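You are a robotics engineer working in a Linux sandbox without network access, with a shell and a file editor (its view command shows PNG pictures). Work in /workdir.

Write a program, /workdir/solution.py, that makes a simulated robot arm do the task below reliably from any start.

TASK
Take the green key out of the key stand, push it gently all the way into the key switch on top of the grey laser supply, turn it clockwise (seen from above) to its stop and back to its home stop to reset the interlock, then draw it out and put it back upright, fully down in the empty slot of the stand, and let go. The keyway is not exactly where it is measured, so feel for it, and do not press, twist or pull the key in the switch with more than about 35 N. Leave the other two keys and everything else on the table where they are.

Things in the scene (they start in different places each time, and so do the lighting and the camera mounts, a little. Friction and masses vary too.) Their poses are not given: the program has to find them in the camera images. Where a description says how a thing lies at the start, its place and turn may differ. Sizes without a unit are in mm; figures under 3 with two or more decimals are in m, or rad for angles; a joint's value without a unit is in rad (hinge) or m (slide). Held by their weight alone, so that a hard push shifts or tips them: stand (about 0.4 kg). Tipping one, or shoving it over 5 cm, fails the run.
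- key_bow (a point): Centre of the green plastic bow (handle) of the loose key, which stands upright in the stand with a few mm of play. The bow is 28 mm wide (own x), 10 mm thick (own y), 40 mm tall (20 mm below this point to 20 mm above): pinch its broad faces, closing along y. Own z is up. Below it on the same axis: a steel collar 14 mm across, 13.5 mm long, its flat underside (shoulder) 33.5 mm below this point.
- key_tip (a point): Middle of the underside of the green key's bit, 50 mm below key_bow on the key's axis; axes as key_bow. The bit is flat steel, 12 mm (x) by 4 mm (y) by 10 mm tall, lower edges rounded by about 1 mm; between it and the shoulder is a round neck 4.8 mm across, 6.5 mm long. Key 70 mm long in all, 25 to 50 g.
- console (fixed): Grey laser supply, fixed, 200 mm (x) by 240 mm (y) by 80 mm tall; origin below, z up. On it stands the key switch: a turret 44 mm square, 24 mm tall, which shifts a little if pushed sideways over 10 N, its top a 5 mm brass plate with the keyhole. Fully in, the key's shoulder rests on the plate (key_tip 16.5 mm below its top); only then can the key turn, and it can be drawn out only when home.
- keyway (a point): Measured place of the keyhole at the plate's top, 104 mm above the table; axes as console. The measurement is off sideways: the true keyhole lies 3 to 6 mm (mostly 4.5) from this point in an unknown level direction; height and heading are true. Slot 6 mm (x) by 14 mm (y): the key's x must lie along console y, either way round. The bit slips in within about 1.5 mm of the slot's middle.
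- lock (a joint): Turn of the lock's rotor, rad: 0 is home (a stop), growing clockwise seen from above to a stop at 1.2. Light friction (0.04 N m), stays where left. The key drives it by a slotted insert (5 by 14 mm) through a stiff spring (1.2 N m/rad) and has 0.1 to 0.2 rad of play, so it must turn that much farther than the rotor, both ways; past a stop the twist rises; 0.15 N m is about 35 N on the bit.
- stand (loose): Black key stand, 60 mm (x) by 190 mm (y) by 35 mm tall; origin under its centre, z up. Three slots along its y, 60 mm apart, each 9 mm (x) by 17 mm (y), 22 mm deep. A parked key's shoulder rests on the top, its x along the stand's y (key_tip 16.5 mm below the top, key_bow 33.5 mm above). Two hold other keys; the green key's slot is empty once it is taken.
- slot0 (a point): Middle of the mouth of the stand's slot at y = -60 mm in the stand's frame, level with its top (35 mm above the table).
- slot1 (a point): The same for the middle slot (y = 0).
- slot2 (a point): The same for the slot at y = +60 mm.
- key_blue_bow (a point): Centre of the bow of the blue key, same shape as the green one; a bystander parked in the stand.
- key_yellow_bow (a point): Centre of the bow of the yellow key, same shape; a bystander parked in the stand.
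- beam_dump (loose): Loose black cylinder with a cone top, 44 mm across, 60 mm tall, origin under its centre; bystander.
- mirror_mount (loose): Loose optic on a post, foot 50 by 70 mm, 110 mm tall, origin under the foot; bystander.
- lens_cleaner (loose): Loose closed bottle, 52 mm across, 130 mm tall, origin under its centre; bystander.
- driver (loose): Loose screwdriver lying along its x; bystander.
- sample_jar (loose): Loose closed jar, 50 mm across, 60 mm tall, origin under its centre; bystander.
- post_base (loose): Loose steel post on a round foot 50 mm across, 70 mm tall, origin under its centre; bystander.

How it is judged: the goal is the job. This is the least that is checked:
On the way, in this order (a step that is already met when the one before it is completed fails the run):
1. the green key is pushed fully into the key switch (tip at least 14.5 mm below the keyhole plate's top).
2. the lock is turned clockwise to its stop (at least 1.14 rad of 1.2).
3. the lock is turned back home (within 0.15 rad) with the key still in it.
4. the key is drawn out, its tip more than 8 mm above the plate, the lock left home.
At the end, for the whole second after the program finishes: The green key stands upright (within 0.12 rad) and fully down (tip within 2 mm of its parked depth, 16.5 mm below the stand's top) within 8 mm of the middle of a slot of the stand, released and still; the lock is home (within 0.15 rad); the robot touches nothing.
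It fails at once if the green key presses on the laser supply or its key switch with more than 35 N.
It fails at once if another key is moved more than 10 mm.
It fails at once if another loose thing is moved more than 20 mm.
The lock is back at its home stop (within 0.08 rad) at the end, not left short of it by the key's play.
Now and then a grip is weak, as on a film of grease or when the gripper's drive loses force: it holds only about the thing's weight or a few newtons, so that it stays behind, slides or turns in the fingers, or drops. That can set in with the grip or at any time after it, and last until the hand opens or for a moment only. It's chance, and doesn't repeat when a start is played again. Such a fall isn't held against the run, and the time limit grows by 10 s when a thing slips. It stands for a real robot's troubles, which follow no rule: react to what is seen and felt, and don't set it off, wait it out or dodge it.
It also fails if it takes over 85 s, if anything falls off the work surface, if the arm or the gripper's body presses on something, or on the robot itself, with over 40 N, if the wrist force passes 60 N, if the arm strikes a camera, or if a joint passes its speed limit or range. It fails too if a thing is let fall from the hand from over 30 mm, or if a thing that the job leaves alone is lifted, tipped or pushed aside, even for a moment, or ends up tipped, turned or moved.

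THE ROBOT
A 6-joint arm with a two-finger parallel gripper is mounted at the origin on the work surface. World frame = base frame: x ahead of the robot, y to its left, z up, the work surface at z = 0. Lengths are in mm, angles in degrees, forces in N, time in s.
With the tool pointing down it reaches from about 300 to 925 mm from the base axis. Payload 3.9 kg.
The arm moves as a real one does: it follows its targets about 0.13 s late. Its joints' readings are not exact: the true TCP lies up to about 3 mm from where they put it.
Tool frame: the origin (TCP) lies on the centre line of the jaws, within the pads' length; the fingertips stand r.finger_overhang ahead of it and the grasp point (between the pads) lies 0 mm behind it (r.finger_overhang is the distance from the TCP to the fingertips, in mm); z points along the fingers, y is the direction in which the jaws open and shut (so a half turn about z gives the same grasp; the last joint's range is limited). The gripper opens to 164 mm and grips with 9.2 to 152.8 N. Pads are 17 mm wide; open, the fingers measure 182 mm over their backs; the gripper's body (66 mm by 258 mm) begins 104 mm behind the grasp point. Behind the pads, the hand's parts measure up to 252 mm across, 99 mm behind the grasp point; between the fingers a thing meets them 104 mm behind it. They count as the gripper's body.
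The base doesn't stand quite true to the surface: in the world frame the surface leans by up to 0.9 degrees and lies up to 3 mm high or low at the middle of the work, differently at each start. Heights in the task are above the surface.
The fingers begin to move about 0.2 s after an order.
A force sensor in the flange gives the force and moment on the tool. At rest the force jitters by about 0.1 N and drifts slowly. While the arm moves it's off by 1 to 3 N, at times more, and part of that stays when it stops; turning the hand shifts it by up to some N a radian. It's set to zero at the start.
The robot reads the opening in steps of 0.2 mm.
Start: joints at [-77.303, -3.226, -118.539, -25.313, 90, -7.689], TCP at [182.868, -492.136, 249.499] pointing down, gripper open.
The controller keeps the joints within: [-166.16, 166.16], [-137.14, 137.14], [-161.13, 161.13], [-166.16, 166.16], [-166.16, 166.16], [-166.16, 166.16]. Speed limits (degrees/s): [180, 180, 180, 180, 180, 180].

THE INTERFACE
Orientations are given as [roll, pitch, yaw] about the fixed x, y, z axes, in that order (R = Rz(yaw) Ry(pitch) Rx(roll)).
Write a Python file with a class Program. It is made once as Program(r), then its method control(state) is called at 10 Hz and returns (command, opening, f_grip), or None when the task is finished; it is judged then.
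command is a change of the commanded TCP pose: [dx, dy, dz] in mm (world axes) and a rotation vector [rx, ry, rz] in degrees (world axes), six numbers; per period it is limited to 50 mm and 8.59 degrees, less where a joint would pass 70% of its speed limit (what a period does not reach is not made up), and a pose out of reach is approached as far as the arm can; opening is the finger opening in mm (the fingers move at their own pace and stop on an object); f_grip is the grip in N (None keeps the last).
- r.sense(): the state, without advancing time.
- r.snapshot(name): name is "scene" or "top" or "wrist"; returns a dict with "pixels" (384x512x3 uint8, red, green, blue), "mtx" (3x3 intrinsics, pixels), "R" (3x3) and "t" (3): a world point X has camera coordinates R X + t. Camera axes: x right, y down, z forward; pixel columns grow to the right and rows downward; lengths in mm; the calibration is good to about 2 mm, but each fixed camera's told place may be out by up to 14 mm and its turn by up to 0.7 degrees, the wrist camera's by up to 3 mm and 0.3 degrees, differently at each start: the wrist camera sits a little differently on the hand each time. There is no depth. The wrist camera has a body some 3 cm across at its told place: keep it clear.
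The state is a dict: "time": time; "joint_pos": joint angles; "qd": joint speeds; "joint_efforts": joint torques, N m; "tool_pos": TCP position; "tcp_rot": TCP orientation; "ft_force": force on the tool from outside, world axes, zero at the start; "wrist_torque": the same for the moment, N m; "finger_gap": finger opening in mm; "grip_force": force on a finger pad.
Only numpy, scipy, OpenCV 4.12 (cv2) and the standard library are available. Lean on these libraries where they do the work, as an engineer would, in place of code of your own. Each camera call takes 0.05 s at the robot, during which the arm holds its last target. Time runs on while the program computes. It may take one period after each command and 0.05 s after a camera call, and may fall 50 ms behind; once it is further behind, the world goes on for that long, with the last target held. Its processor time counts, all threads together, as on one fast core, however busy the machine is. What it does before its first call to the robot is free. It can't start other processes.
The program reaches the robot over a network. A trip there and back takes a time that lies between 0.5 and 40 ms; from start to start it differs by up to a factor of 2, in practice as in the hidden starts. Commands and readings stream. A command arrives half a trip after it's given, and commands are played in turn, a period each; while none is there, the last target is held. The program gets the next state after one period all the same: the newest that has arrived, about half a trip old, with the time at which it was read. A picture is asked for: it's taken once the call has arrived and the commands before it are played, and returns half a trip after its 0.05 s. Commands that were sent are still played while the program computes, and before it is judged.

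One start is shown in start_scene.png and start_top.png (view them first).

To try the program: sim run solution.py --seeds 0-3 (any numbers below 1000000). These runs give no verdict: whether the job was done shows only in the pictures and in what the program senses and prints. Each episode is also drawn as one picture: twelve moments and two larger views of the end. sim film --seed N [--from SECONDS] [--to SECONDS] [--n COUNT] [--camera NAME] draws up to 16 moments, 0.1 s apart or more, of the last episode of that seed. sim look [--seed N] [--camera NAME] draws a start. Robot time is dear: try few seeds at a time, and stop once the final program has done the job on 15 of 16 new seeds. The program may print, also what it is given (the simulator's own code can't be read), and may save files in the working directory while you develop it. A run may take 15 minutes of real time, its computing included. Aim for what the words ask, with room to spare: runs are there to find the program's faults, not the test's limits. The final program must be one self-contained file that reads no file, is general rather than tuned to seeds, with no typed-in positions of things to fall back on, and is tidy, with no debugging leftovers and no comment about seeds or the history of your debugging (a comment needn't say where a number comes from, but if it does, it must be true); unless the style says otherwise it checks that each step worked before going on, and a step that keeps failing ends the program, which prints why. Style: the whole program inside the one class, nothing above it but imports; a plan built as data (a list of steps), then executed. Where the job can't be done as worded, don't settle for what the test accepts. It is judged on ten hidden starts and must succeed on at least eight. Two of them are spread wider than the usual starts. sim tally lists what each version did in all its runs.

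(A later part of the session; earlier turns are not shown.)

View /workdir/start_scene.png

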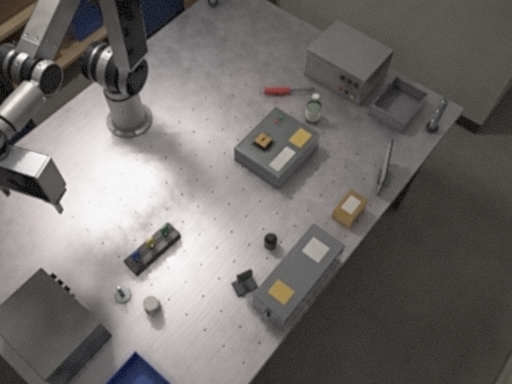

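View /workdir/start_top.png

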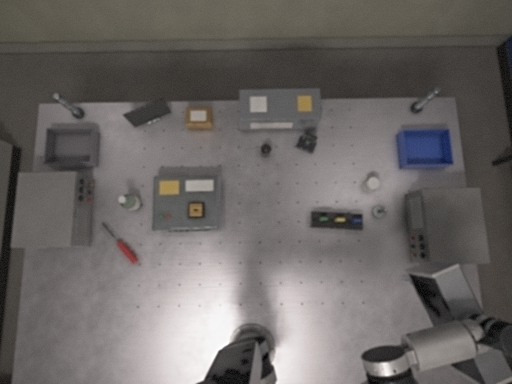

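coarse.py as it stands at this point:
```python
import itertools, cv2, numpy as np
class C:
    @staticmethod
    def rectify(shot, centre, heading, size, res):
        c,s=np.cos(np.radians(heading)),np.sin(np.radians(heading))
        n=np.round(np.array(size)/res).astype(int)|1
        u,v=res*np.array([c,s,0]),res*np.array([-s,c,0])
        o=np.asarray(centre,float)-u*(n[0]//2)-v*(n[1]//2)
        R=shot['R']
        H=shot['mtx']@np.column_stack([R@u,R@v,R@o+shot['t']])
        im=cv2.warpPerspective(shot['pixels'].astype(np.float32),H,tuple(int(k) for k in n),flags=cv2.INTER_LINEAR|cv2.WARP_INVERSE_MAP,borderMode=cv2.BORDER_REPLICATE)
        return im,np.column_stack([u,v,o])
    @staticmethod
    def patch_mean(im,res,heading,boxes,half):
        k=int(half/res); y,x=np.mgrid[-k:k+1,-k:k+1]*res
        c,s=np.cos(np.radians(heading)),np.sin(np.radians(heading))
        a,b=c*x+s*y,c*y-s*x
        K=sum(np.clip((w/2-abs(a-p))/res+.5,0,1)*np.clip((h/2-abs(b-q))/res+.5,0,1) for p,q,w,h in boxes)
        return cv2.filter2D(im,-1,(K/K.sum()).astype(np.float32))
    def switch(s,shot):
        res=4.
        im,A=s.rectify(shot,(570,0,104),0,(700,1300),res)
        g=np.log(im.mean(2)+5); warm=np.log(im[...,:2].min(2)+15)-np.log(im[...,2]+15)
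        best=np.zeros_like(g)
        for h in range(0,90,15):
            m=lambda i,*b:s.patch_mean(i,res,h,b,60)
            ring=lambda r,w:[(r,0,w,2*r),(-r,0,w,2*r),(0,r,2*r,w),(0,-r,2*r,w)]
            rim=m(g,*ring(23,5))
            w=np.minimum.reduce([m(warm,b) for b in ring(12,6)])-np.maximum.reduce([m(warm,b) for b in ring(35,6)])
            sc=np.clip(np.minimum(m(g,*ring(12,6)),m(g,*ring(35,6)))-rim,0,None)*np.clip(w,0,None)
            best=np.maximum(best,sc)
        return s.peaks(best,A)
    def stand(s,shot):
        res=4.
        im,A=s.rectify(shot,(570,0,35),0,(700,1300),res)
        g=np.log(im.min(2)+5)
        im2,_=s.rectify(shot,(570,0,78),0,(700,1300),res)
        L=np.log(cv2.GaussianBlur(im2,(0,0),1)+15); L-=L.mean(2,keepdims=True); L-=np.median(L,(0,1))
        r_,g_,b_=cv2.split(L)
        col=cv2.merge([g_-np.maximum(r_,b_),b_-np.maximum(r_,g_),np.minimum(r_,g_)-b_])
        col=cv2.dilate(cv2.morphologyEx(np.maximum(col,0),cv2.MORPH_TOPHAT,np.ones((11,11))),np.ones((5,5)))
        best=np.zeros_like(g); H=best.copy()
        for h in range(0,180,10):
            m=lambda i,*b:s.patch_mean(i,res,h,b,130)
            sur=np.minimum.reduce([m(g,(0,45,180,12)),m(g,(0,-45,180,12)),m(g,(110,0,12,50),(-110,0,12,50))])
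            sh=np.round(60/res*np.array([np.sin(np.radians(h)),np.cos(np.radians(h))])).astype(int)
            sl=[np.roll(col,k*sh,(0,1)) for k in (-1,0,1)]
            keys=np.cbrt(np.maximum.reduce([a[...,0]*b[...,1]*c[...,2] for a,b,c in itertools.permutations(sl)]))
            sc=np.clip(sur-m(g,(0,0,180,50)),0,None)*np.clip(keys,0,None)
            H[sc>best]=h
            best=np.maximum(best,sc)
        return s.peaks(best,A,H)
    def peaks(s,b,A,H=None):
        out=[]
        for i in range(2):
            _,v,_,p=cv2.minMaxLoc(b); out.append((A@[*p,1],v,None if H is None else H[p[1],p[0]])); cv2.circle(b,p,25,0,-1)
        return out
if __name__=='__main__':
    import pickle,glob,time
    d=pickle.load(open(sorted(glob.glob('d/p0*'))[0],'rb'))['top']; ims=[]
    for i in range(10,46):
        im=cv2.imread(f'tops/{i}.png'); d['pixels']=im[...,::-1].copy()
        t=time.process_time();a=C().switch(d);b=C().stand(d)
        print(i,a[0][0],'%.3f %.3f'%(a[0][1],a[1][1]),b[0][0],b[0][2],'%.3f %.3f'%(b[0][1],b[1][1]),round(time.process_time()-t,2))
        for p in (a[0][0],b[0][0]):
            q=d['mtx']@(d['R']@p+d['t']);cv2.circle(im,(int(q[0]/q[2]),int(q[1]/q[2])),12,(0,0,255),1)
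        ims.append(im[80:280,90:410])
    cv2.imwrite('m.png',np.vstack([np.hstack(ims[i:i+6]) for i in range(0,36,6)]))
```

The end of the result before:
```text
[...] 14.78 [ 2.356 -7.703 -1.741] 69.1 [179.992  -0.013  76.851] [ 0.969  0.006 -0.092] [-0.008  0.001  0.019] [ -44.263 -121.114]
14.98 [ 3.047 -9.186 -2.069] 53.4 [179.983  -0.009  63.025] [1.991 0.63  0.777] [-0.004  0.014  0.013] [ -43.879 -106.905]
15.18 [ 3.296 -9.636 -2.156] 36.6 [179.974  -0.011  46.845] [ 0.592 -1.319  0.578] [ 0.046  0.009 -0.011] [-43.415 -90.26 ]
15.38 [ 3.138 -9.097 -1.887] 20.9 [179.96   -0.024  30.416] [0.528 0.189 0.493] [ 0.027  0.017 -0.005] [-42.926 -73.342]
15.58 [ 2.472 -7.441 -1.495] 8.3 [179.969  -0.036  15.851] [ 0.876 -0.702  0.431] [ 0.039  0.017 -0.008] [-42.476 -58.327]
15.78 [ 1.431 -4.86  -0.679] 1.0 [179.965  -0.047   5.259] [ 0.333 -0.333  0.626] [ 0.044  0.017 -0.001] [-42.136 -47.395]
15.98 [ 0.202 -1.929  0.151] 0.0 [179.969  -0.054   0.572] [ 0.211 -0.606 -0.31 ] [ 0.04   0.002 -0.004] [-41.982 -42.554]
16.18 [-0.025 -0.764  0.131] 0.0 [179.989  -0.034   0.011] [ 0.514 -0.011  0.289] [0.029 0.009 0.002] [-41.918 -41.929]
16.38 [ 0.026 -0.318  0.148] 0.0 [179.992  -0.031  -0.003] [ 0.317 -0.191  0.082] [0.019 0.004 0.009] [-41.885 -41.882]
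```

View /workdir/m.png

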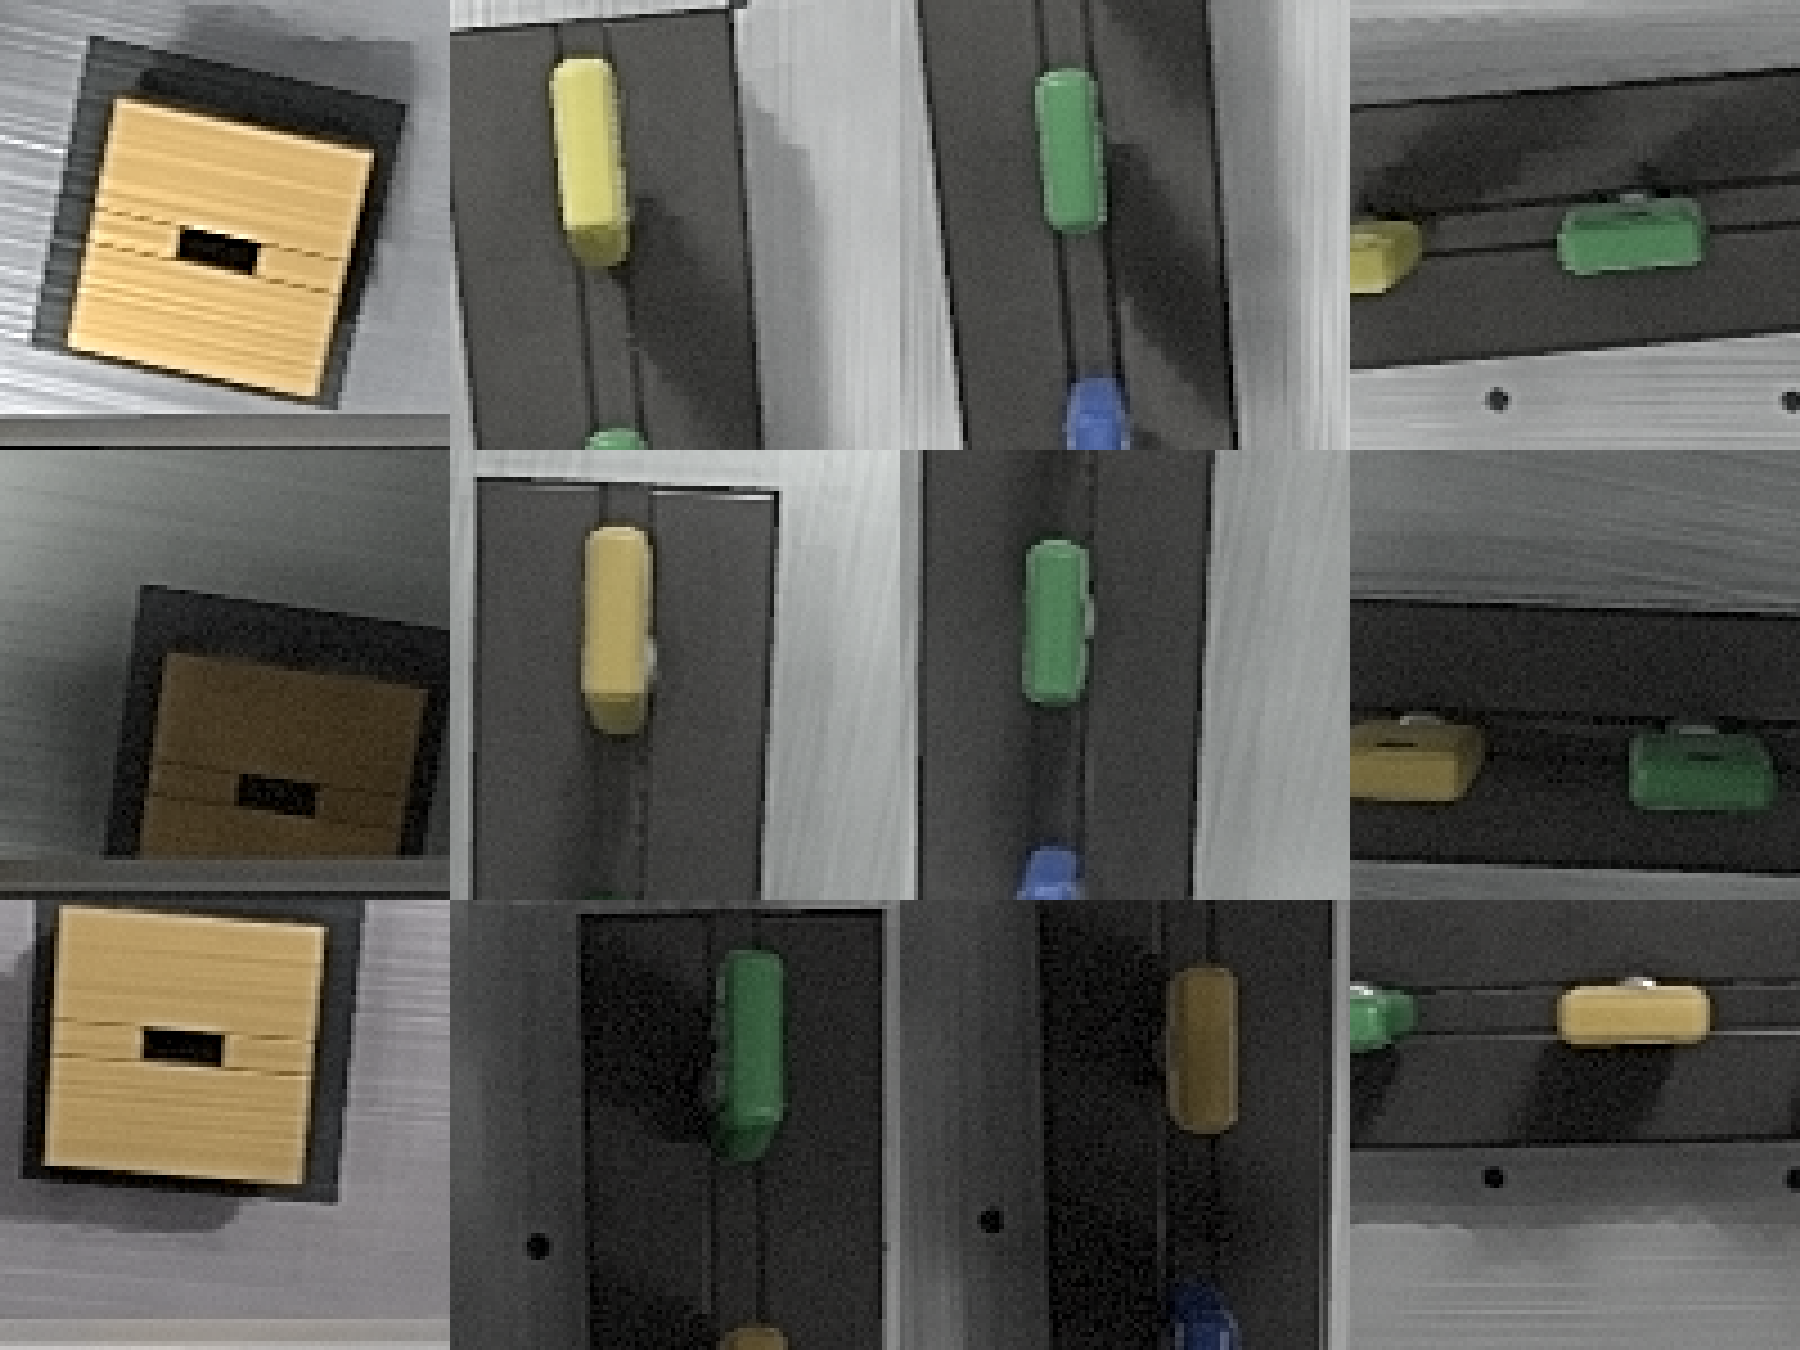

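```bash
cd /workdir; cat > vision.part <<'E'
    # ------------------------------------------------------------------ camera geometry

    @staticmethod
    def axes(heading):
        """Rotation matrix of a level frame whose x points along heading."""
        return Rotation.from_euler("z", heading, degrees=True).as_matrix()

    @staticmethod
    def nearest(angle, wanted, period=180.0):
        """The equivalent of angle (modulo period) that lies closest to wanted."""
        return wanted + (angle - wanted + period / 2) % period - period / 2

    @staticmethod
    def project(shot, points):
        q = (np.atleast_2d(points) @ shot["R"].T + shot["t"]) @ shot["mtx"].T
        return q[:, :2] / q[:, 2:]

    @staticmethod
    def eye(shot):
        return -shot["R"].T @ shot["t"]

    def on_plane(self, shot, pixel, z):
        ray = shot["R"].T @ np.linalg.solve(shot["mtx"], [*pixel, 1.0])
        eye = self.eye(shot)
        return eye + ray * (z - eye[2]) / ray[2]

    def rectify(self, shot, centre, heading, size, res):
        """Plan view of a level patch, and the matrix taking (column, row, 1) to the world."""
        n = np.round(np.array(size) / res).astype(int) | 1
        u, v, _ = res * self.axes(heading).T
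        to_world = np.column_stack([u, v, centre - u * (n[0] // 2) - v * (n[1] // 2)])
        to_camera = shot["R"] @ to_world + np.outer(shot["t"], [0, 0, 1])
        view = cv2.warpPerspective(
            shot["pixels"].astype(np.float32), shot["mtx"] @ to_camera, (int(n[0]), int(n[1])),
            flags=cv2.INTER_LINEAR | cv2.WARP_INVERSE_MAP, borderMode=cv2.BORDER_REPLICATE)
        return view, to_world

    # ------------------------------------------------------------------ seeing

    @staticmethod
    def tints(pixels):
        """How green, how blue and how yellow each pixel is, whatever its brightness."""
        r, g, b = cv2.split(np.log(cv2.GaussianBlur(pixels.astype(np.float32), (0, 0), 1) + 15))
        return cv2.merge([g - np.maximum(r, b), b - np.maximum(r, g), np.minimum(r, g) - b])

    @staticmethod
    def blobs(mask, least):
        """Outlines of the mask's patches of at least that many pixels."""
        mask = cv2.morphologyEx(mask.astype(np.uint8), cv2.MORPH_OPEN, np.ones((3, 3)))
        outlines = cv2.findContours(mask, cv2.RETR_EXTERNAL, cv2.CHAIN_APPROX_NONE)[0]
        return [c for c in outlines if cv2.contourArea(c) >= least]

    def box_mean(self, image, heading, *boxes):
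        """Mean of a survey map over boxes (x, y, length, width) laid round every pixel."""
        k = int(max(np.hypot(abs(p) + w / 2, abs(q) + h / 2) for p, q, w, h in boxes) / self.MAP_RES) + 1
        y, x = np.mgrid[-k:k + 1, -k:k + 1] * self.MAP_RES
        c, s, _ = self.axes(heading)[:, 0]
        kernel = sum(np.clip((w / 2 - abs(c * x + s * y - p)) / self.MAP_RES + 0.5, 0, 1)
                     * np.clip((h / 2 - abs(c * y - s * x - q)) / self.MAP_RES + 0.5, 0, 1)
                     for p, q, w, h in boxes)
        return cv2.filter2D(image, -1, (kernel / kernel.sum()).astype(np.float32))

    def survey_map(self, shot, z):
        """Plan view, at height z, of all that the arm can reach in front of it."""
        near, far = self.REACH
        return self.rectify(shot, np.array([(near + far) / 2, 0, z]), 0,
                            (far - near + 160, 1.6 * far), self.MAP_RES)

    def spot_stand(self, shot):
        """Rough centre and heading of the dark bar that holds a green, a blue and a yellow key."""
        view, to_world = self.survey_map(shot, self.STAND_TOP)
        light = np.log(view.min(2) + 5)
        tint = np.maximum(self.tints(self.survey_map(shot, self.STAND_TOP + self.SHOULDER + 10)[0]), 0)
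        tint = cv2.dilate(cv2.morphologyEx(tint, cv2.MORPH_TOPHAT, np.ones((11, 11))), np.ones((5, 5)))
        found = []
        for heading in range(0, 180, 10):
            around = np.minimum.reduce([
                self.box_mean(light, heading, (0, 45, 180, 12)),
                self.box_mean(light, heading, (0, -45, 180, 12)),
                self.box_mean(light, heading, (110, 0, 12, 50), (-110, 0, 12, 50))])
            dark = np.maximum(around - self.box_mean(light, heading, (0, 0, 180, 50)), 0)
            pitch = np.round(self.SLOT_PITCH / self.MAP_RES * self.axes(heading)[1::-1, 0]).astype(int)
            slots = [np.roll(tint, k * pitch, (0, 1)) for k in (-1, 0, 1)]
            keys = np.maximum.reduce([a[..., 0] * b[..., 1] * c[..., 2]
                                      for a, b, c in itertools.permutations(slots)])
            _, score, _, place = cv2.minMaxLoc(dark * np.cbrt(keys))
            found.append((score, heading, place))
        score, heading, place = max(found)
        self.require(score > 0.005, "the key stand is not in sight")
        return to_world @ [*place, 1], heading

    def spot_switch(self, shot, not_near):
        """Rough centre of the brass square with a dark rim on a lighter ground."""
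        def ring(radius, width):
            return [(radius, 0, width, 2 * radius), (-radius, 0, width, 2 * radius),
                    (0, radius, 2 * radius, width), (0, -radius, 2 * radius, width)]

        view, to_world = self.survey_map(shot, self.PLATE_TOP)
        light = np.log(view.mean(2) + 5)
        brass = np.log(view[..., :2].min(2) + 15) - np.log(view[..., 2] + 15)
        score = np.zeros_like(light)
        for heading in range(0, 90, 15):
            plate, rim, ground = (self.box_mean(light, heading, *ring(*r)) for r in ((12, 6), (23, 5), (35, 6)))
            colour = (np.minimum.reduce([self.box_mean(brass, heading, b) for b in ring(12, 6)])
                      - np.maximum.reduce([self.box_mean(brass, heading, b) for b in ring(35, 6)]))
            darkest = cv2.erode(light, np.ones((3, 3)))
            hole = np.clip(plate - darkest, 0.02, 0.2)
            score = np.maximum(score, np.maximum(np.minimum(plate, ground) - rim, 0) * np.maximum(colour, 0) * hole)
        for place in not_near:
            column, row = (place[:2] - to_world[:2, 2]) / self.MAP_RES
            cv2.circle(score, (int(column), int(row)), int(60 / self.MAP_RES), 0, -1)
        _, best, _, place = cv2.minMaxLoc(score)
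        self.require(best > 0, "the key switch is not in sight")
        return to_world @ [*place, 1]

    def fit_rectangle(self, shot, centre, heading, size, sign, reach):
        """Snap a level rectangle (brighter than its ground if sign > 0) to the edges within reach.

        Returns its centre, heading and scale."""
        res = 0.25
        half = np.array(size) / 2
        scale = 1.0
        for band in (reach, reach / 2):
            view, _ = self.rectify(shot, centre, heading, 2 * (half * scale + band + 2), res)
            light = cv2.GaussianBlur(view[..., :2].mean(2), (0, 0), 1.5)
            rows, gaps = [], []
            for axis, side in itertools.product((0, 1), (-1, 1)):
                image = light if axis == 0 else light.T
                along, across = ((np.arange(n) - n // 2) * res for n in image.shape)
                window = abs(across - side * half[axis] * scale) <= band
                for middle in np.linspace(-0.7, 0.7, 6) * half[1 - axis]:
                    profile = image[abs(along - middle) <= 0.14 * half[1 - axis]].mean(0)
                    slope = (-sign * side * np.gradient(profile))[window]
                    weight = np.maximum(slope - 0.6 * slope.max(), 1e-9)
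                    weight[abs(across[window] - across[window][slope.argmax()]) > 1.0] = 0
                    gaps.append(weight @ across[window] / weight.sum())
                    rows.append([axis == 0, axis == 1, middle * (2 * axis - 1), side * half[axis]])
            rows = np.array(rows, float)
            dx, dy, turn, scale = least_squares(lambda p: rows @ p - gaps, [0, 0, 0, scale],
                                                loss="soft_l1", f_scale=0.2).x
            centre = centre + self.axes(heading) @ [dx, dy, 0]
            heading += np.degrees(turn)
        return centre, heading, scale

    def see_keyhole(self, shot, guess):
        """Centre of the keyhole (on the plane through guess) and the heading of its length."""
        res = 0.5
        view, to_world = self.rectify(shot, guess, 0, (150, 150), res)
        brass = self.tints(view)[..., 2]
        squares = [cv2.minAreaRect(c) for level in (0.12, 0.2, 0.3) for c in self.blobs(brass > level, 3000)]
        self.require(squares, "no brass plate under the wrist camera")
        middle, sides, heading = min(squares, key=lambda s: np.abs(np.array(s[1]) * res - self.PLATE).max())
        self.require(np.abs(np.array(sides) * res - self.PLATE).max() < 5, "no brass plate of the right size")
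        centre, heading, _ = self.fit_rectangle(shot, to_world @ [*middle, 1], heading, (self.PLATE,) * 2, 1, 3)
        light = self.rectify(shot, centre, heading, (10, 10), 1)[0][..., 0]
        along, across = light[4:7, [0, -1]].mean(), light[[0, -1], 4:7].mean()
        self.require(min(along, across) < 0.75 * max(along, across), "no keyhole in the plate")
        return centre, heading + (90 if along > across else 0)

    def see_stand(self, shot, guess):
        """Centre and heading of the stand's top, and the rough place of the green bow in it."""
        tint = self.tints(shot["pixels"])
        bows = [[self.on_plane(shot, c[:, 0].mean(0), guess[2] + self.SHOULDER)
                 for c in self.blobs(tint[..., k] > 0.15, 80)] for k in range(3)]

        def misfit(trio):
            spans = sorted(np.linalg.norm(a - b) for a, b in itertools.combinations(trio, 2))
            return np.abs(np.array(spans) - self.SLOT_PITCH * np.array([1, 1, 2])).max()

        trio = min(itertools.product(*bows), key=misfit, default=None)
        self.require(trio is not None and misfit(trio) < 14, "the three keys are not seen in a row")
        a, b = max(itertools.combinations(trio, 2), key=lambda pair: np.linalg.norm(pair[0] - pair[1]))
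        heading = np.degrees(np.arctan2(*(a - b)[1::-1]))
        centre, heading, scale = self.fit_rectangle(shot, np.mean(trio, 0), heading, self.STAND, -1, 7)
        self.require(abs(scale - 1) < 0.05, "the stand's outline is not clear")
        eye = self.eye(shot)
        return eye + (centre - eye) / scale, heading, eye + (trio[0] - eye) / scale

    def green_outline(self, shot, near, within):
        """Sub-pixel outline of the green patch closest to the image of a point, or None."""
        zoom = 3
        target = self.project(shot, near)[0]
        patches = [(-cv2.pointPolygonTest(c, tuple(target), True), c)
                   for c in self.blobs(self.tints(shot["pixels"])[..., 0] > 0.13, 40)]
        distance, patch = min(patches, key=lambda p: p[0], default=(np.inf, None))
        if distance > within:
            return None
        corner = np.maximum(patch[:, 0].min(0) - 4, 0)
        end = patch[:, 0].max(0) + 5
        crop = shot["pixels"][corner[1]:end[1], corner[0]:end[0]].astype(np.float32)
        green = cv2.GaussianBlur(crop[..., 1] - (crop[..., 0] + crop[..., 2]) / 2, (0, 0), 0.7)
        level = np.maximum(0.5 * cv2.dilate(green, np.ones((7, 7))), max(0.15 * green.max(), 5))
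        inside = cv2.resize(green - level, None, fx=zoom, fy=zoom, interpolation=cv2.INTER_LINEAR) > 0
        outline = max(self.blobs(inside, 100), key=cv2.contourArea, default=None)
        return None if outline is None else (outline[::3, 0] + 0.5) / zoom - 0.5 + corner

    def bow_misfit(self, shot, outline, centre, frame):
        """Distances in pixels from outline points to the silhouette of a bow at that pose."""
        planes = ConvexHull(self.project(shot, self.bow_shape @ frame.T + centre)).equations
        return (outline @ planes[:, :2].T + planes[:, 2]).max(1)

    def fit_bow(self, shots, centre, heading, attitude=np.eye(3)):
        """Centre and heading of the green bow, and the fit's typical error in pixels."""
        outlines = [self.green_outline(shot, centre, 25) for shot in shots]
        self.require(all(o is not None for o in outlines), "the green key is not where it should be")

        def misfit(p):
            frame = self.axes(heading + p[3]) @ attitude
            edges = [self.bow_misfit(s, o, centre + p[:3], frame) - p[4] for s, o in zip(shots, outlines)]
            return np.concatenate(edges + [np.full(20, 0.1 * p[2]), np.full(5, p[4])])

        fit = least_squares(misfit, np.zeros(5), loss="soft_l1", f_scale=0.5, max_nfev=25)
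        return centre + fit.x[:3], heading + fit.x[3], np.percentile(abs(fit.fun), 80)
E
cat > t1.py <<'E'
import itertools,cv2,numpy as np,pickle,glob,time
from scipy.optimize import least_squares
from scipy.spatial import ConvexHull
from scipy.spatial.transform import Rotation
np.set_printoptions(precision=2,suppress=True,linewidth=200)
exec('''class P:
    MAP_RES=4.;REACH=(300,925);STAND_TOP=35;SHOULDER=33.5;SLOT_PITCH=60;PLATE_TOP=104;PLATE=44;STAND=(190,60)
    bow_shape=np.array([[sx*(11+3*np.cos(a)),sy*(2+3*np.sin(a)),z] for sx in(-1,1) for sy in(-1,1) for z in(-20,20) for a in np.linspace(0,np.pi/2,4)])
    def require(s,c,m):
        assert c,m
'''+open('vision.part').read())
p=P()
d=pickle.load(open(sorted(glob.glob('d/p0*'))[0],'rb'))['top']
from coarse import C
for i in range(10,46):
    d['pixels']=cv2.imread(f'tops/{i}.png')[...,::-1].copy()
    a=p.spot_switch(d,[]);b=p.spot_stand(d)[0]
    print((int(np.linalg.norm(a-C().switch(d)[0][0])),int(np.linalg.norm(b-C().stand(d)[0][0]))),end=' ')
for f in sorted(glob.glob('d/p1_*')):
    sh,log=pickle.load(open(f,'rb')); a=p.spot_switch(sh[0],[]); b,h=p.spot_stand(sh[0]);print(f,a,b,h)
    for s in sh[2:6]:
        try:
            c,h=p.see_keyhole(s,a); sc=p.fit_rectangle(s,c,h,(44,44),1,2)[2]; e=p.eye(s)
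            print(c,round(h%180,2),e+(c-e)/sc,p.fit_rectangle(s,c,h,(14,6),-1,2)[0]-c)
        except AssertionError as e: print(e)
    for s in sh[7:]:
        t=time.process_time();c,h,g=p.see_stand(s,b);t1=time.process_time();print('stand',c,round(h%180,2),g,p.fit_bow([s],g,h),t1-t,time.process_time()-t1)
    print(p.fit_bow(sh[6:8],g,h))
E
python3 t1.py
```

```text
(4, 1) (2, 1) (2, 1) (1, 2) (1, 8) (2, 4) (1, 1) (1, 1) (1, 4) (2, 1) (1, 2) (1, 8) (2, 4) (2, 8) (4, 4) (2, 1) (2, 4) (1, 4) (1, 1) (1, 4) (1, 2) (1, 4) (1, 4) (1, 1) (2, 1) (1, 8) (2, 4) (2, 1) (2, 4) (1, 1) (2, 2) (2, 1) (2, 1) (1, 4) (2, 12) (4, 1) d/p1_534_76.pkl [532.5  76.  104. ] [ 500.5 -364.    35. ] 90
[535.42  76.87 104.  ] 77.74 [536.    76.81 107.05] [-0.06  0.03  0.  ]
[535.42  76.35 104.  ] 77.77 [535.75  76.31 105.73] [-0.05  0.05  0.  ]
[535.37  72.17 104.  ] 77.93 [535.37  72.26 104.43] [-0.11 -0.24  0.  ]
[535.18  72.38 104.  ] 77.81 [535.19  72.58 104.93] [-0.09 -0.21  0.  ]
Traceback (most recent call last):
  File "/workdir/t1.py", line 27, in <module>
    t=time.process_time();c,h,g=p.see_stand(s,b);t1=time.process_time();print('stand',c,round(h%180,2),g,p.fit_bow([s],g,h),t1-t,time.process_time()-t1)
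                                ~~~~~~~~~~~^^^^^
  File "<string>", line 180, in see_stand
  File "<string>", line 5, in require
AssertionError: the stand's outline is not clear
```

```bash
cd /workdir; sed -i 's/^for i in range(10,46)/for i in []/; s/        assert c,m/        if not c: print("!!",m)/' t1.py; sed -i 's/except AssertionError/except Exception/' t1.py; python3 t1.py
```

```text
d/p1_534_76.pkl [532.5  76.  104. ] [ 500.5 -364.    35. ] 90
[535.42  76.87 104.  ] 77.74 [536.    76.81 107.05] [-0.06  0.03  0.  ]
[535.42  76.35 104.  ] 77.77 [535.75  76.31 105.73] [-0.05  0.05  0.  ]
[535.37  72.17 104.  ] 77.93 [535.37  72.26 104.43] [-0.11 -0.24  0.  ]
[535.18  72.38 104.  ] 77.81 [535.19  72.58 104.93] [-0.09 -0.21  0.  ]
!! the stand's outline is not clear
stand [ 500.79 -377.79   44.76] 94.07 [ 499.71 -375.28   44.76] (array([ 500.1 , -375.07,   45.77]), np.float64(-85.00558758095109), np.float64(0.2477847319983472)) 0.034694930999999984 0.010741806000000187
!! the stand's outline is not clear
stand [ 501.18 -370.37   37.49] 95.15 [ 495.44 -370.02   37.49] (array([ 496.77, -370.11,   38.25]), np.float64(-85.79391324945959), np.float64(1.0315476694604828)) 0.031807695000000136 0.01253280000000001
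(array([ 500.37, -375.25,   59.3 ]), np.float64(-85.15003050078367), np.float64(0.5701889560775859))
d/p1_602_328.pkl [600.5 328.  104. ] [ 540.5 -252.    35. ] 100
[587.13 318.36 104.  ] 81.63 [587.86 318.4  107.11] [-0.21  0.16  0.  ]
!! no brass plate of the right size
[588.75 318.03 104.  ] 82.37 [588.78 318.03 104.12] [-2.06  0.19  0.  ]
[589.23 319.2  104.  ] 81.49 [589.45 319.92 107.12] [-0.03 -0.05  0.  ]
[589.31 319.67 104.  ] 81.6 [589.48 320.36 107.  ] [-0.03 -0.11  0.  ]
!! the stand's outline is not clear
stand [ 527.79 -264.41   38.96] 98.21 [ 526.06 -264.86   38.96] (array([ 526.78, -264.7 ,   40.53]), np.float64(-81.5395246263213), np.float64(0.3761089099726972)) 0.02916912000000016 0.010173361999999742
stand [ 525.75 -273.65   66.44] 97.92 [ 523.59 -266.63   66.44] (array([ 525.67, -266.05,   65.96]), np.float64(-82.03546696999155), np.float64(0.47392171762526636)) 0.03388015700000002 0.010398384999999788
(array([ 527.51, -264.06,   66.36]), np.float64(-81.77120453534967), np.float64(0.34533143731431887))
d/p1_626_116.pkl [624.5 116.  104. ] [ 548.5 -372.    35. ] 90
[645.4  123.14 104.  ] 85.31 [645.84 123.02 107.2 ] [-0.01 -0.1   0.  ]
[645.19 122.57 104.  ] 85.27 [645.4  122.49 105.67] [ 0.05 -0.07  0.  ]
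[644.27 118.87 104.  ] 85.37 [644.22 119.07 105.02] [ 0.03 -0.06  0.  ]
[644.1  119.22 104.  ] 85.42 [644.01 119.64 106.14] [0.09 0.03 0.  ]
!! the stand's outline is not clear
stand [ 566.95 -377.77   48.34] 90.79 [ 569.27 -308.12   48.34] (array([ 568.75, -310.  ,   49.84]), np.float64(91.28049147678138), np.float64(0.7141757756577362)) 0.03223567599999999 0.015903508000000066
stand [ 569.48 -376.23   57.81] 91.71 [ 566.85 -306.88   57.81] (array([ 567.27, -308.15,   57.94]), np.float64(90.6375135359218), np.float64(0.5025512753180236)) 0.03195261699999996 0.009375930000000032
(array([ 567.65, -313.96,   66.11]), np.float64(90.4053244003435), np.float64(0.829960583467506))
```

```bash
cd /workdir; python3 - <<'E'
s=open('vision.part').read()
s=s.replace("""        centre, heading, scale = self.fit_rectangle(shot, np.mean(trio, 0), heading, self.STAND, -1, 7)
""","""        centre = np.mean(trio, 0) - self.SHOULDER * self.UP
        centre, heading, scale = self.fit_rectangle(shot, centre, heading, self.STAND, -1, 7)
""")
s=s.replace("""            darkest = cv2.erode(light, np.ones((3, 3)))
""","").replace("""        score = np.zeros_like(light)
""","""        darkest = cv2.erode(light, np.ones((3, 3)))
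        score = np.zeros_like(light)
""").replace("np.full(20, 0.1 * p[2]), np.full(5, p[4])","[0.1 * p[2], p[4]]")
open('vision.part','w').write(s)
E
python3 t1.py | grep -v '^\['
cat > head.part <<'E'
import itertools

import cv2
import numpy as np
from scipy.optimize import least_squares
from scipy.spatial import ConvexHull
from scipy.spatial.transform import Rotation


class Program:
    """Resets the laser interlock with the green key. Units: mm, degrees, N, N m, s."""

    class Fault(Exception):
        """A step did not work."""

    # The things.
    SHOULDER = 33.5             # bow centre to shoulder
    TIP = 50.0                  # bow centre to tip
    DEPTH = TIP - SHOULDER      # tip below the surface when the key is fully in
    BOW = (28.0, 10.0, 40.0)
    STAND = (190.0, 60.0)
    STAND_TOP = 35.0
    SLOT_PITCH = 60.0
    PLATE = 44.0
    PLATE_TOP = 104.0
    LOCK_TRAVEL = np.degrees(1.2)

    # The robot and the way it works.
    UP = np.array([0.0, 0.0, 1.0])
    PERIOD = 0.1
    REACH = (300.0, 925.0)
    MAP_RES = 4.0               # mm per pixel of the survey maps
    VIEW_RANGE = 285.0          # wrist camera to what it measures
    TRAVEL_Z = 205.0
    OPEN = 36.0
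    GRIP = 40.0

E
cat > body.part <<'E'
    def __init__(self, r):
        self.r = r
        cv2.setNumThreads(1)
        self.bow_shape = np.array([[sx * (11 + 3 * np.cos(a)), sy * (2 + 3 * np.sin(a)), sz * 20]
                                   for sx, sy, sz in itertools.product((-1, 1), repeat=3)
                                   for a in np.linspace(0, np.pi / 2, 4)])
        self.state = r.sense()
        self.pos = np.array(self.state["tool_pos"], float)
        self.yaw, self.pitch = float(self.state["tcp_rot"][2]), 0.0
        self.sent = self.pos.copy(), Rotation.from_euler("xyz", self.state["tcp_rot"], degrees=True)
        self.opening = self.OPEN
        self.camera_shift = np.zeros(3)
        self.zero = np.zeros(4)
        self.job = self.execute([self.survey, self.measure_switch, self.measure_stand, self.take, self.insert, self.turns, self.draw, self.park])

    def control(self, state):
        self.state = state
        if next(self.job, "over") == "over":
            return None
        pos, rot = self.sent
        self.sent = self.pos.copy(), self.hand(self.yaw, self.pitch)
        return np.r_[self.pos - pos, (self.sent[1] * rot.inv()).as_rotvec(degrees=True)], self.opening, self.GRIP

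    def execute(self, plan):
        for step in plan:
            self.step = step.__name__
            try:
                yield from step()
            except self.Fault as f:
                print(f); return

    def require(self, condition, why):
        if not condition:
            raise self.Fault(why)

    @staticmethod
    def hand(yaw, pitch=0.0):
        return Rotation.from_euler("xyz", [180, pitch, yaw], degrees=True)

    def wait(self, seconds):
        for _ in range(round(seconds / self.PERIOD)):
            yield

    def move(self, pos, yaw=None, speed=450.0, settle=0.4):
        start = np.r_[self.pos, self.yaw]
        change = np.r_[pos, self.yaw if yaw is None else yaw] - start
        length, turn = np.linalg.norm(change[:3]), abs(change[3])
        seconds = max(1.5 * length / speed, np.sqrt(length / 200), turn / 55, np.sqrt(turn / 60))
        for u in np.linspace(0, 1, int(seconds / self.PERIOD) + 2)[1:]:
            pose = start + change * u * u * (3 - 2 * u)
            self.pos, self.yaw = pose[:3], pose[3]
            yield
        yield from self.wait(settle)

    def picture(self, name="wrist"):
        shot = {k: np.asarray(v) for k, v in self.r.snapshot(name).items()}
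        if name == "wrist":
            shot["t"] = shot["t"] - shot["R"] @ self.hand(self.yaw, self.pitch).apply(self.camera_shift)
        return shot

    def look(self, point, yaw, aside=0.0, extra=0.0):
        eye = point + self.axes(yaw) @ [0, aside, self.VIEW_RANGE + extra]
        yield from self.move(eye - self.hand(yaw).apply(self.camera_mount), yaw)
        return self.picture()

    def load(self):
        return np.r_[self.state["ft_force"], self.state["wrist_torque"][2]] - self.zero

    def tare(self, n=5):
        loads = []
        for _ in range(n):
            yield
            loads.append(self.load())
        self.zero = self.zero + np.mean(loads, 0)

    def survey(self):
        self.camera_mount = self.sent[1].inv().apply(self.eye(self.picture()) - self.pos)
        shot = self.picture("top")
        self.stand, self.stand_yaw = self.spot_stand(shot)
        self.hole = self.spot_switch(shot, [self.stand + self.axes(self.stand_yaw)[:, 0] * k * 60 for k in (-1, 0, 1)])
        yield from self.move([450, -200, 240], -20, settle=0)

    def measure_switch(self):
        shot = yield from self.look(self.hole, 0, extra=15)
        guess, heading = self.see_keyhole(shot, self.hole)
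        yaw = self.nearest(heading, 90)
        rows, seen, headings = [], [], []
        for turn, aside in ((-90, 0), (0, 55), (0, 0), (0, -55)):
            shot = yield from self.look(guess, yaw + turn, aside)
            centre, heading = self.see_keyhole(shot, guess)
            ray = centre - self.eye(shot)
            rows.append(np.c_[np.eye(2), -ray[:2] / ray[2], -self.hand(self.yaw).as_matrix()[:2, :2]])
            seen.append(centre[:2] - guess[:2])
            headings.append(self.nearest(heading, yaw))
        fit = np.linalg.lstsq(np.vstack(rows), np.concatenate(seen), rcond=None)[0]
        self.hole, self.camera_shift, self.hole_yaw = guess + fit[:3], np.r_[fit[3:], 0], np.mean(headings)
        print(self.hole, fit, np.vstack(rows) @ fit - np.concatenate(seen), np.array(headings))

    def measure_stand(self):
        yield from self.move(np.r_[self.pos[:2], 190], settle=0)
        shot = yield from self.look(self.stand, self.nearest(self.stand_yaw, 90), extra=130)
        self.stand, heading, bow = self.see_stand(shot, self.stand)
        self.stand_yaw = self.nearest(heading, self.yaw)
        self.slot = min((self.stand + self.axes(self.stand_yaw)[:, 0] * k * 60 for k in (-1, 0, 1)), key=lambda p: np.linalg.norm(p - bow))
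        shots = []
        for aside in (55, -55, 0):
            shots.append((yield from self.look(bow + 20 * self.UP, self.stand_yaw, aside)))
        self.bow, self.bow_yaw, e = self.fit_bow(shots, bow, self.stand_yaw)
        print(self.slot, self.stand_yaw, self.bow, self.bow_yaw, e, self.fit_bow(shots[2:], self.bow, self.stand_yaw))

    def take(self):
        yield from self.move(self.bow + 40 * self.UP, self.bow_yaw, settle=0.1)
        yield from self.move(self.bow - 2 * self.UP, speed=80)
        yield from self.tare()
        self.picture()
        self.opening = 0
        yield from self.wait(1.2)
        self.picture()
        yield from self.move(self.pos + 25 * self.UP, speed=30, settle=0)
        yield from self.move(np.r_[self.pos[:2], self.TRAVEL_Z])
        self.picture()

    def down(self, z):
        yield from self.tare()
        while self.load()[2] < 3 and self.pos[2] > z:
            self.pos = self.pos - 0.4 * self.UP
            yield
        yield from self.wait(0.8)
        self.pos = np.r_[self.pos[:2], self.state["tool_pos"][2] + 0.5]
        yield from self.wait(0.6)
        self.picture()

    def insert(self):
        yield from self.move(np.r_[self.hole[:2], self.TRAVEL_Z], self.hole_yaw, settle=0)
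        yield from self.move(self.hole + 52 * self.UP)
        self.picture()
        yield from self.down(self.hole[2] + 27)
        self.require(self.pos[2] < self.hole[2] + 37, "not in")

    def turns(self):
        for sign, fast, end in ((-1, -66, -88), (1, -5, 20)):
            yield from self.move(self.pos, self.hole_yaw + (self.yaw - self.hole_yaw + fast) / 2, settle=0.3)
            yield from self.move(self.pos, self.hole_yaw + fast, settle=0.3)
            t = [0, 0, 0]
            while np.mean(t[-3:]) < 0.085 and sign * (self.yaw - self.hole_yaw - end) < 0:
                self.yaw += sign * 0.4
                yield
                t.append(-sign * self.load()[3])
            yield from self.wait(0.5)
            self.picture()
        yield from self.move(self.pos, self.hole_yaw)

    def draw(self):
        for i in range(25):
            self.pos = self.pos + min(0.3 + i * 0.1, 1.5) * self.UP
            yield
            self.require(self.load()[2] > -8, "stuck")
        yield from self.move(np.r_[self.pos[:2], self.TRAVEL_Z])
        self.picture()

    def park(self):
        yield from self.move(np.r_[self.slot[:2], self.TRAVEL_Z], self.stand_yaw, settle=0)
        yield from self.move(self.slot + 52 * self.UP)
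        self.picture()
        yield from self.down(self.slot[2] + 25)
        self.opening = self.OPEN
        yield from self.wait(0.8)
        yield from self.move(self.pos + 50 * self.UP)
        yield from self.look(self.bow + 20 * self.UP, self.stand_yaw)

E
cat > dev.part <<'E'

import pickle, time
np.set_printoptions(precision=2, suppress=True, linewidth=200)
Base = Program
class Rec:
    def __init__(s, r, p): s.r, s.p, s.shots, s.finger_overhang = r, p, [], r.finger_overhang
    def sense(s): return s.r.sense()
    def snapshot(s, n):
        d = s.r.snapshot(n); s.shots.append(dict(d, name=n, step=getattr(s.p, 'step', ''), st=s.p.state)); return d
class Program(Base):
    def __init__(s, r):
        s.log = []; Base.__init__(s, Rec(r, s))
    def hook(s, out): return out
    def control(s, st):
        try: out = Base.control(s, st)
        except Exception:
            import traceback; print(traceback.format_exc()); out = None
        if out is not None: out = s.hook(out)
        s.log.append((getattr(s, 'step', ''), st, s.pos.copy(), s.yaw, s.load()))
        if out is None or len(s.log) % 790 == 0:
            f = 'd/r_%d_%d.pkl' % tuple(np.round(s.hole[:2], -1)); print(f)
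            pickle.dump((s.r.shots, s.log, {k: v for k, v in vars(s).items() if isinstance(v, (np.ndarray, float))}), open(f, 'wb'))
        return out
E
cat > lg.py <<'E'
import pickle,sys,numpy as np
np.set_printoptions(precision=2,suppress=True,linewidth=200,floatmode='fixed',sign=' ')
sh,log,v=pickle.load(open(sys.argv[1],'rb')); k=int(sys.argv[2])
for n,st,p,y,l in log[::k]:
    if n in sys.argv[3:] and p[2]<165: print(n[:6],'%.1f'%st['time'],st['tool_pos'],st['tool_pos']-p,'%.1f %.1f'%(y-v['hole_yaw'],st['tcp_rot'][2]-v['hole_yaw']),l[:3].round(1),'%.3f'%l[3],'%.1f %.0f'%(st['finger_gap'],st['grip_force']))
E
cat head.part body.part vision.part dev.part > dev.py; sim run dev.py --seeds 10,13
```

```text
d/p1_534_76.pkl [532.5  76.  104. ] [ 500.5 -364.    35. ] 90
seed 10: ran (60.49 s, 0.33 s of it while the program computed)
  peaks (forces smoothed over 0.04 s; joint_speed as a share of its limit): {'wrist_N': 12.59, 'joint_speed': 0.48}
  printed:
    [537.63  74.27 104.4 ] [ 2.11 -2.25  0.4   2.24  2.17] [-0.    0.    0.04  0.19  0.    0.03 -0.05 -0.21] [77.7  77.68 77.59 77.69]
    [ 502.7  -372.56   33.27] 94.92810715532136 [ 502.86 -372.66   66.03] 94.96702924380509 0.47314486041862536 (array([ 502.74, -372.66,   55.31]), np.float64(95.13133638815815), np.float64(0.26812704396262643))
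    d/r_540_70.pkl
seed 13: ran (67.91 s, 0.34 s of it while the program computed)
  peaks (forces smoothed over 0.04 s; joint_speed as a share of its limit): {'wrist_N': 7.74, 'joint_speed': 0.47}
  printed:
    [587.78 320.19 106.49] [ 0.47  2.13  2.49  0.37 -2.12] [ 0.    0.    0.04  0.13 -0.05 -0.04  0.01 -0.08] [81.57 81.38 81.73 81.6 ]
    [ 525.81 -263.31   35.66] 97.97458407762662 [ 525.79 -263.98   67.9 ] 98.08358159090734 0.3958058376727048 (array([ 525.89, -263.99,   56.1 ]), np.float64(98.1285874263627), np.float64(0.2479390085901159))
    d/r_590_320.pkl
seed 10 drawn, picture: /workdir/pics/film_7_10.png
seed 13 drawn, picture: /workdir/pics/film_7_13.png
2 run
Traceback (most recent call last):
  File "/workdir/t1.py", line 27, in <module>
    t=time.process_time();c,h,g=p.see_stand(s,b);t1=time.process_time();print('stand',c,round(h%180,2),g,p.fit_bow([s],g,h),t1-t,time.process_time()-t1)
                                ~~~~~~~~~~~^^^^^
  File "<string>", line 179, in see_stand
AttributeError: 'P' object has no attribute 'UP'
```

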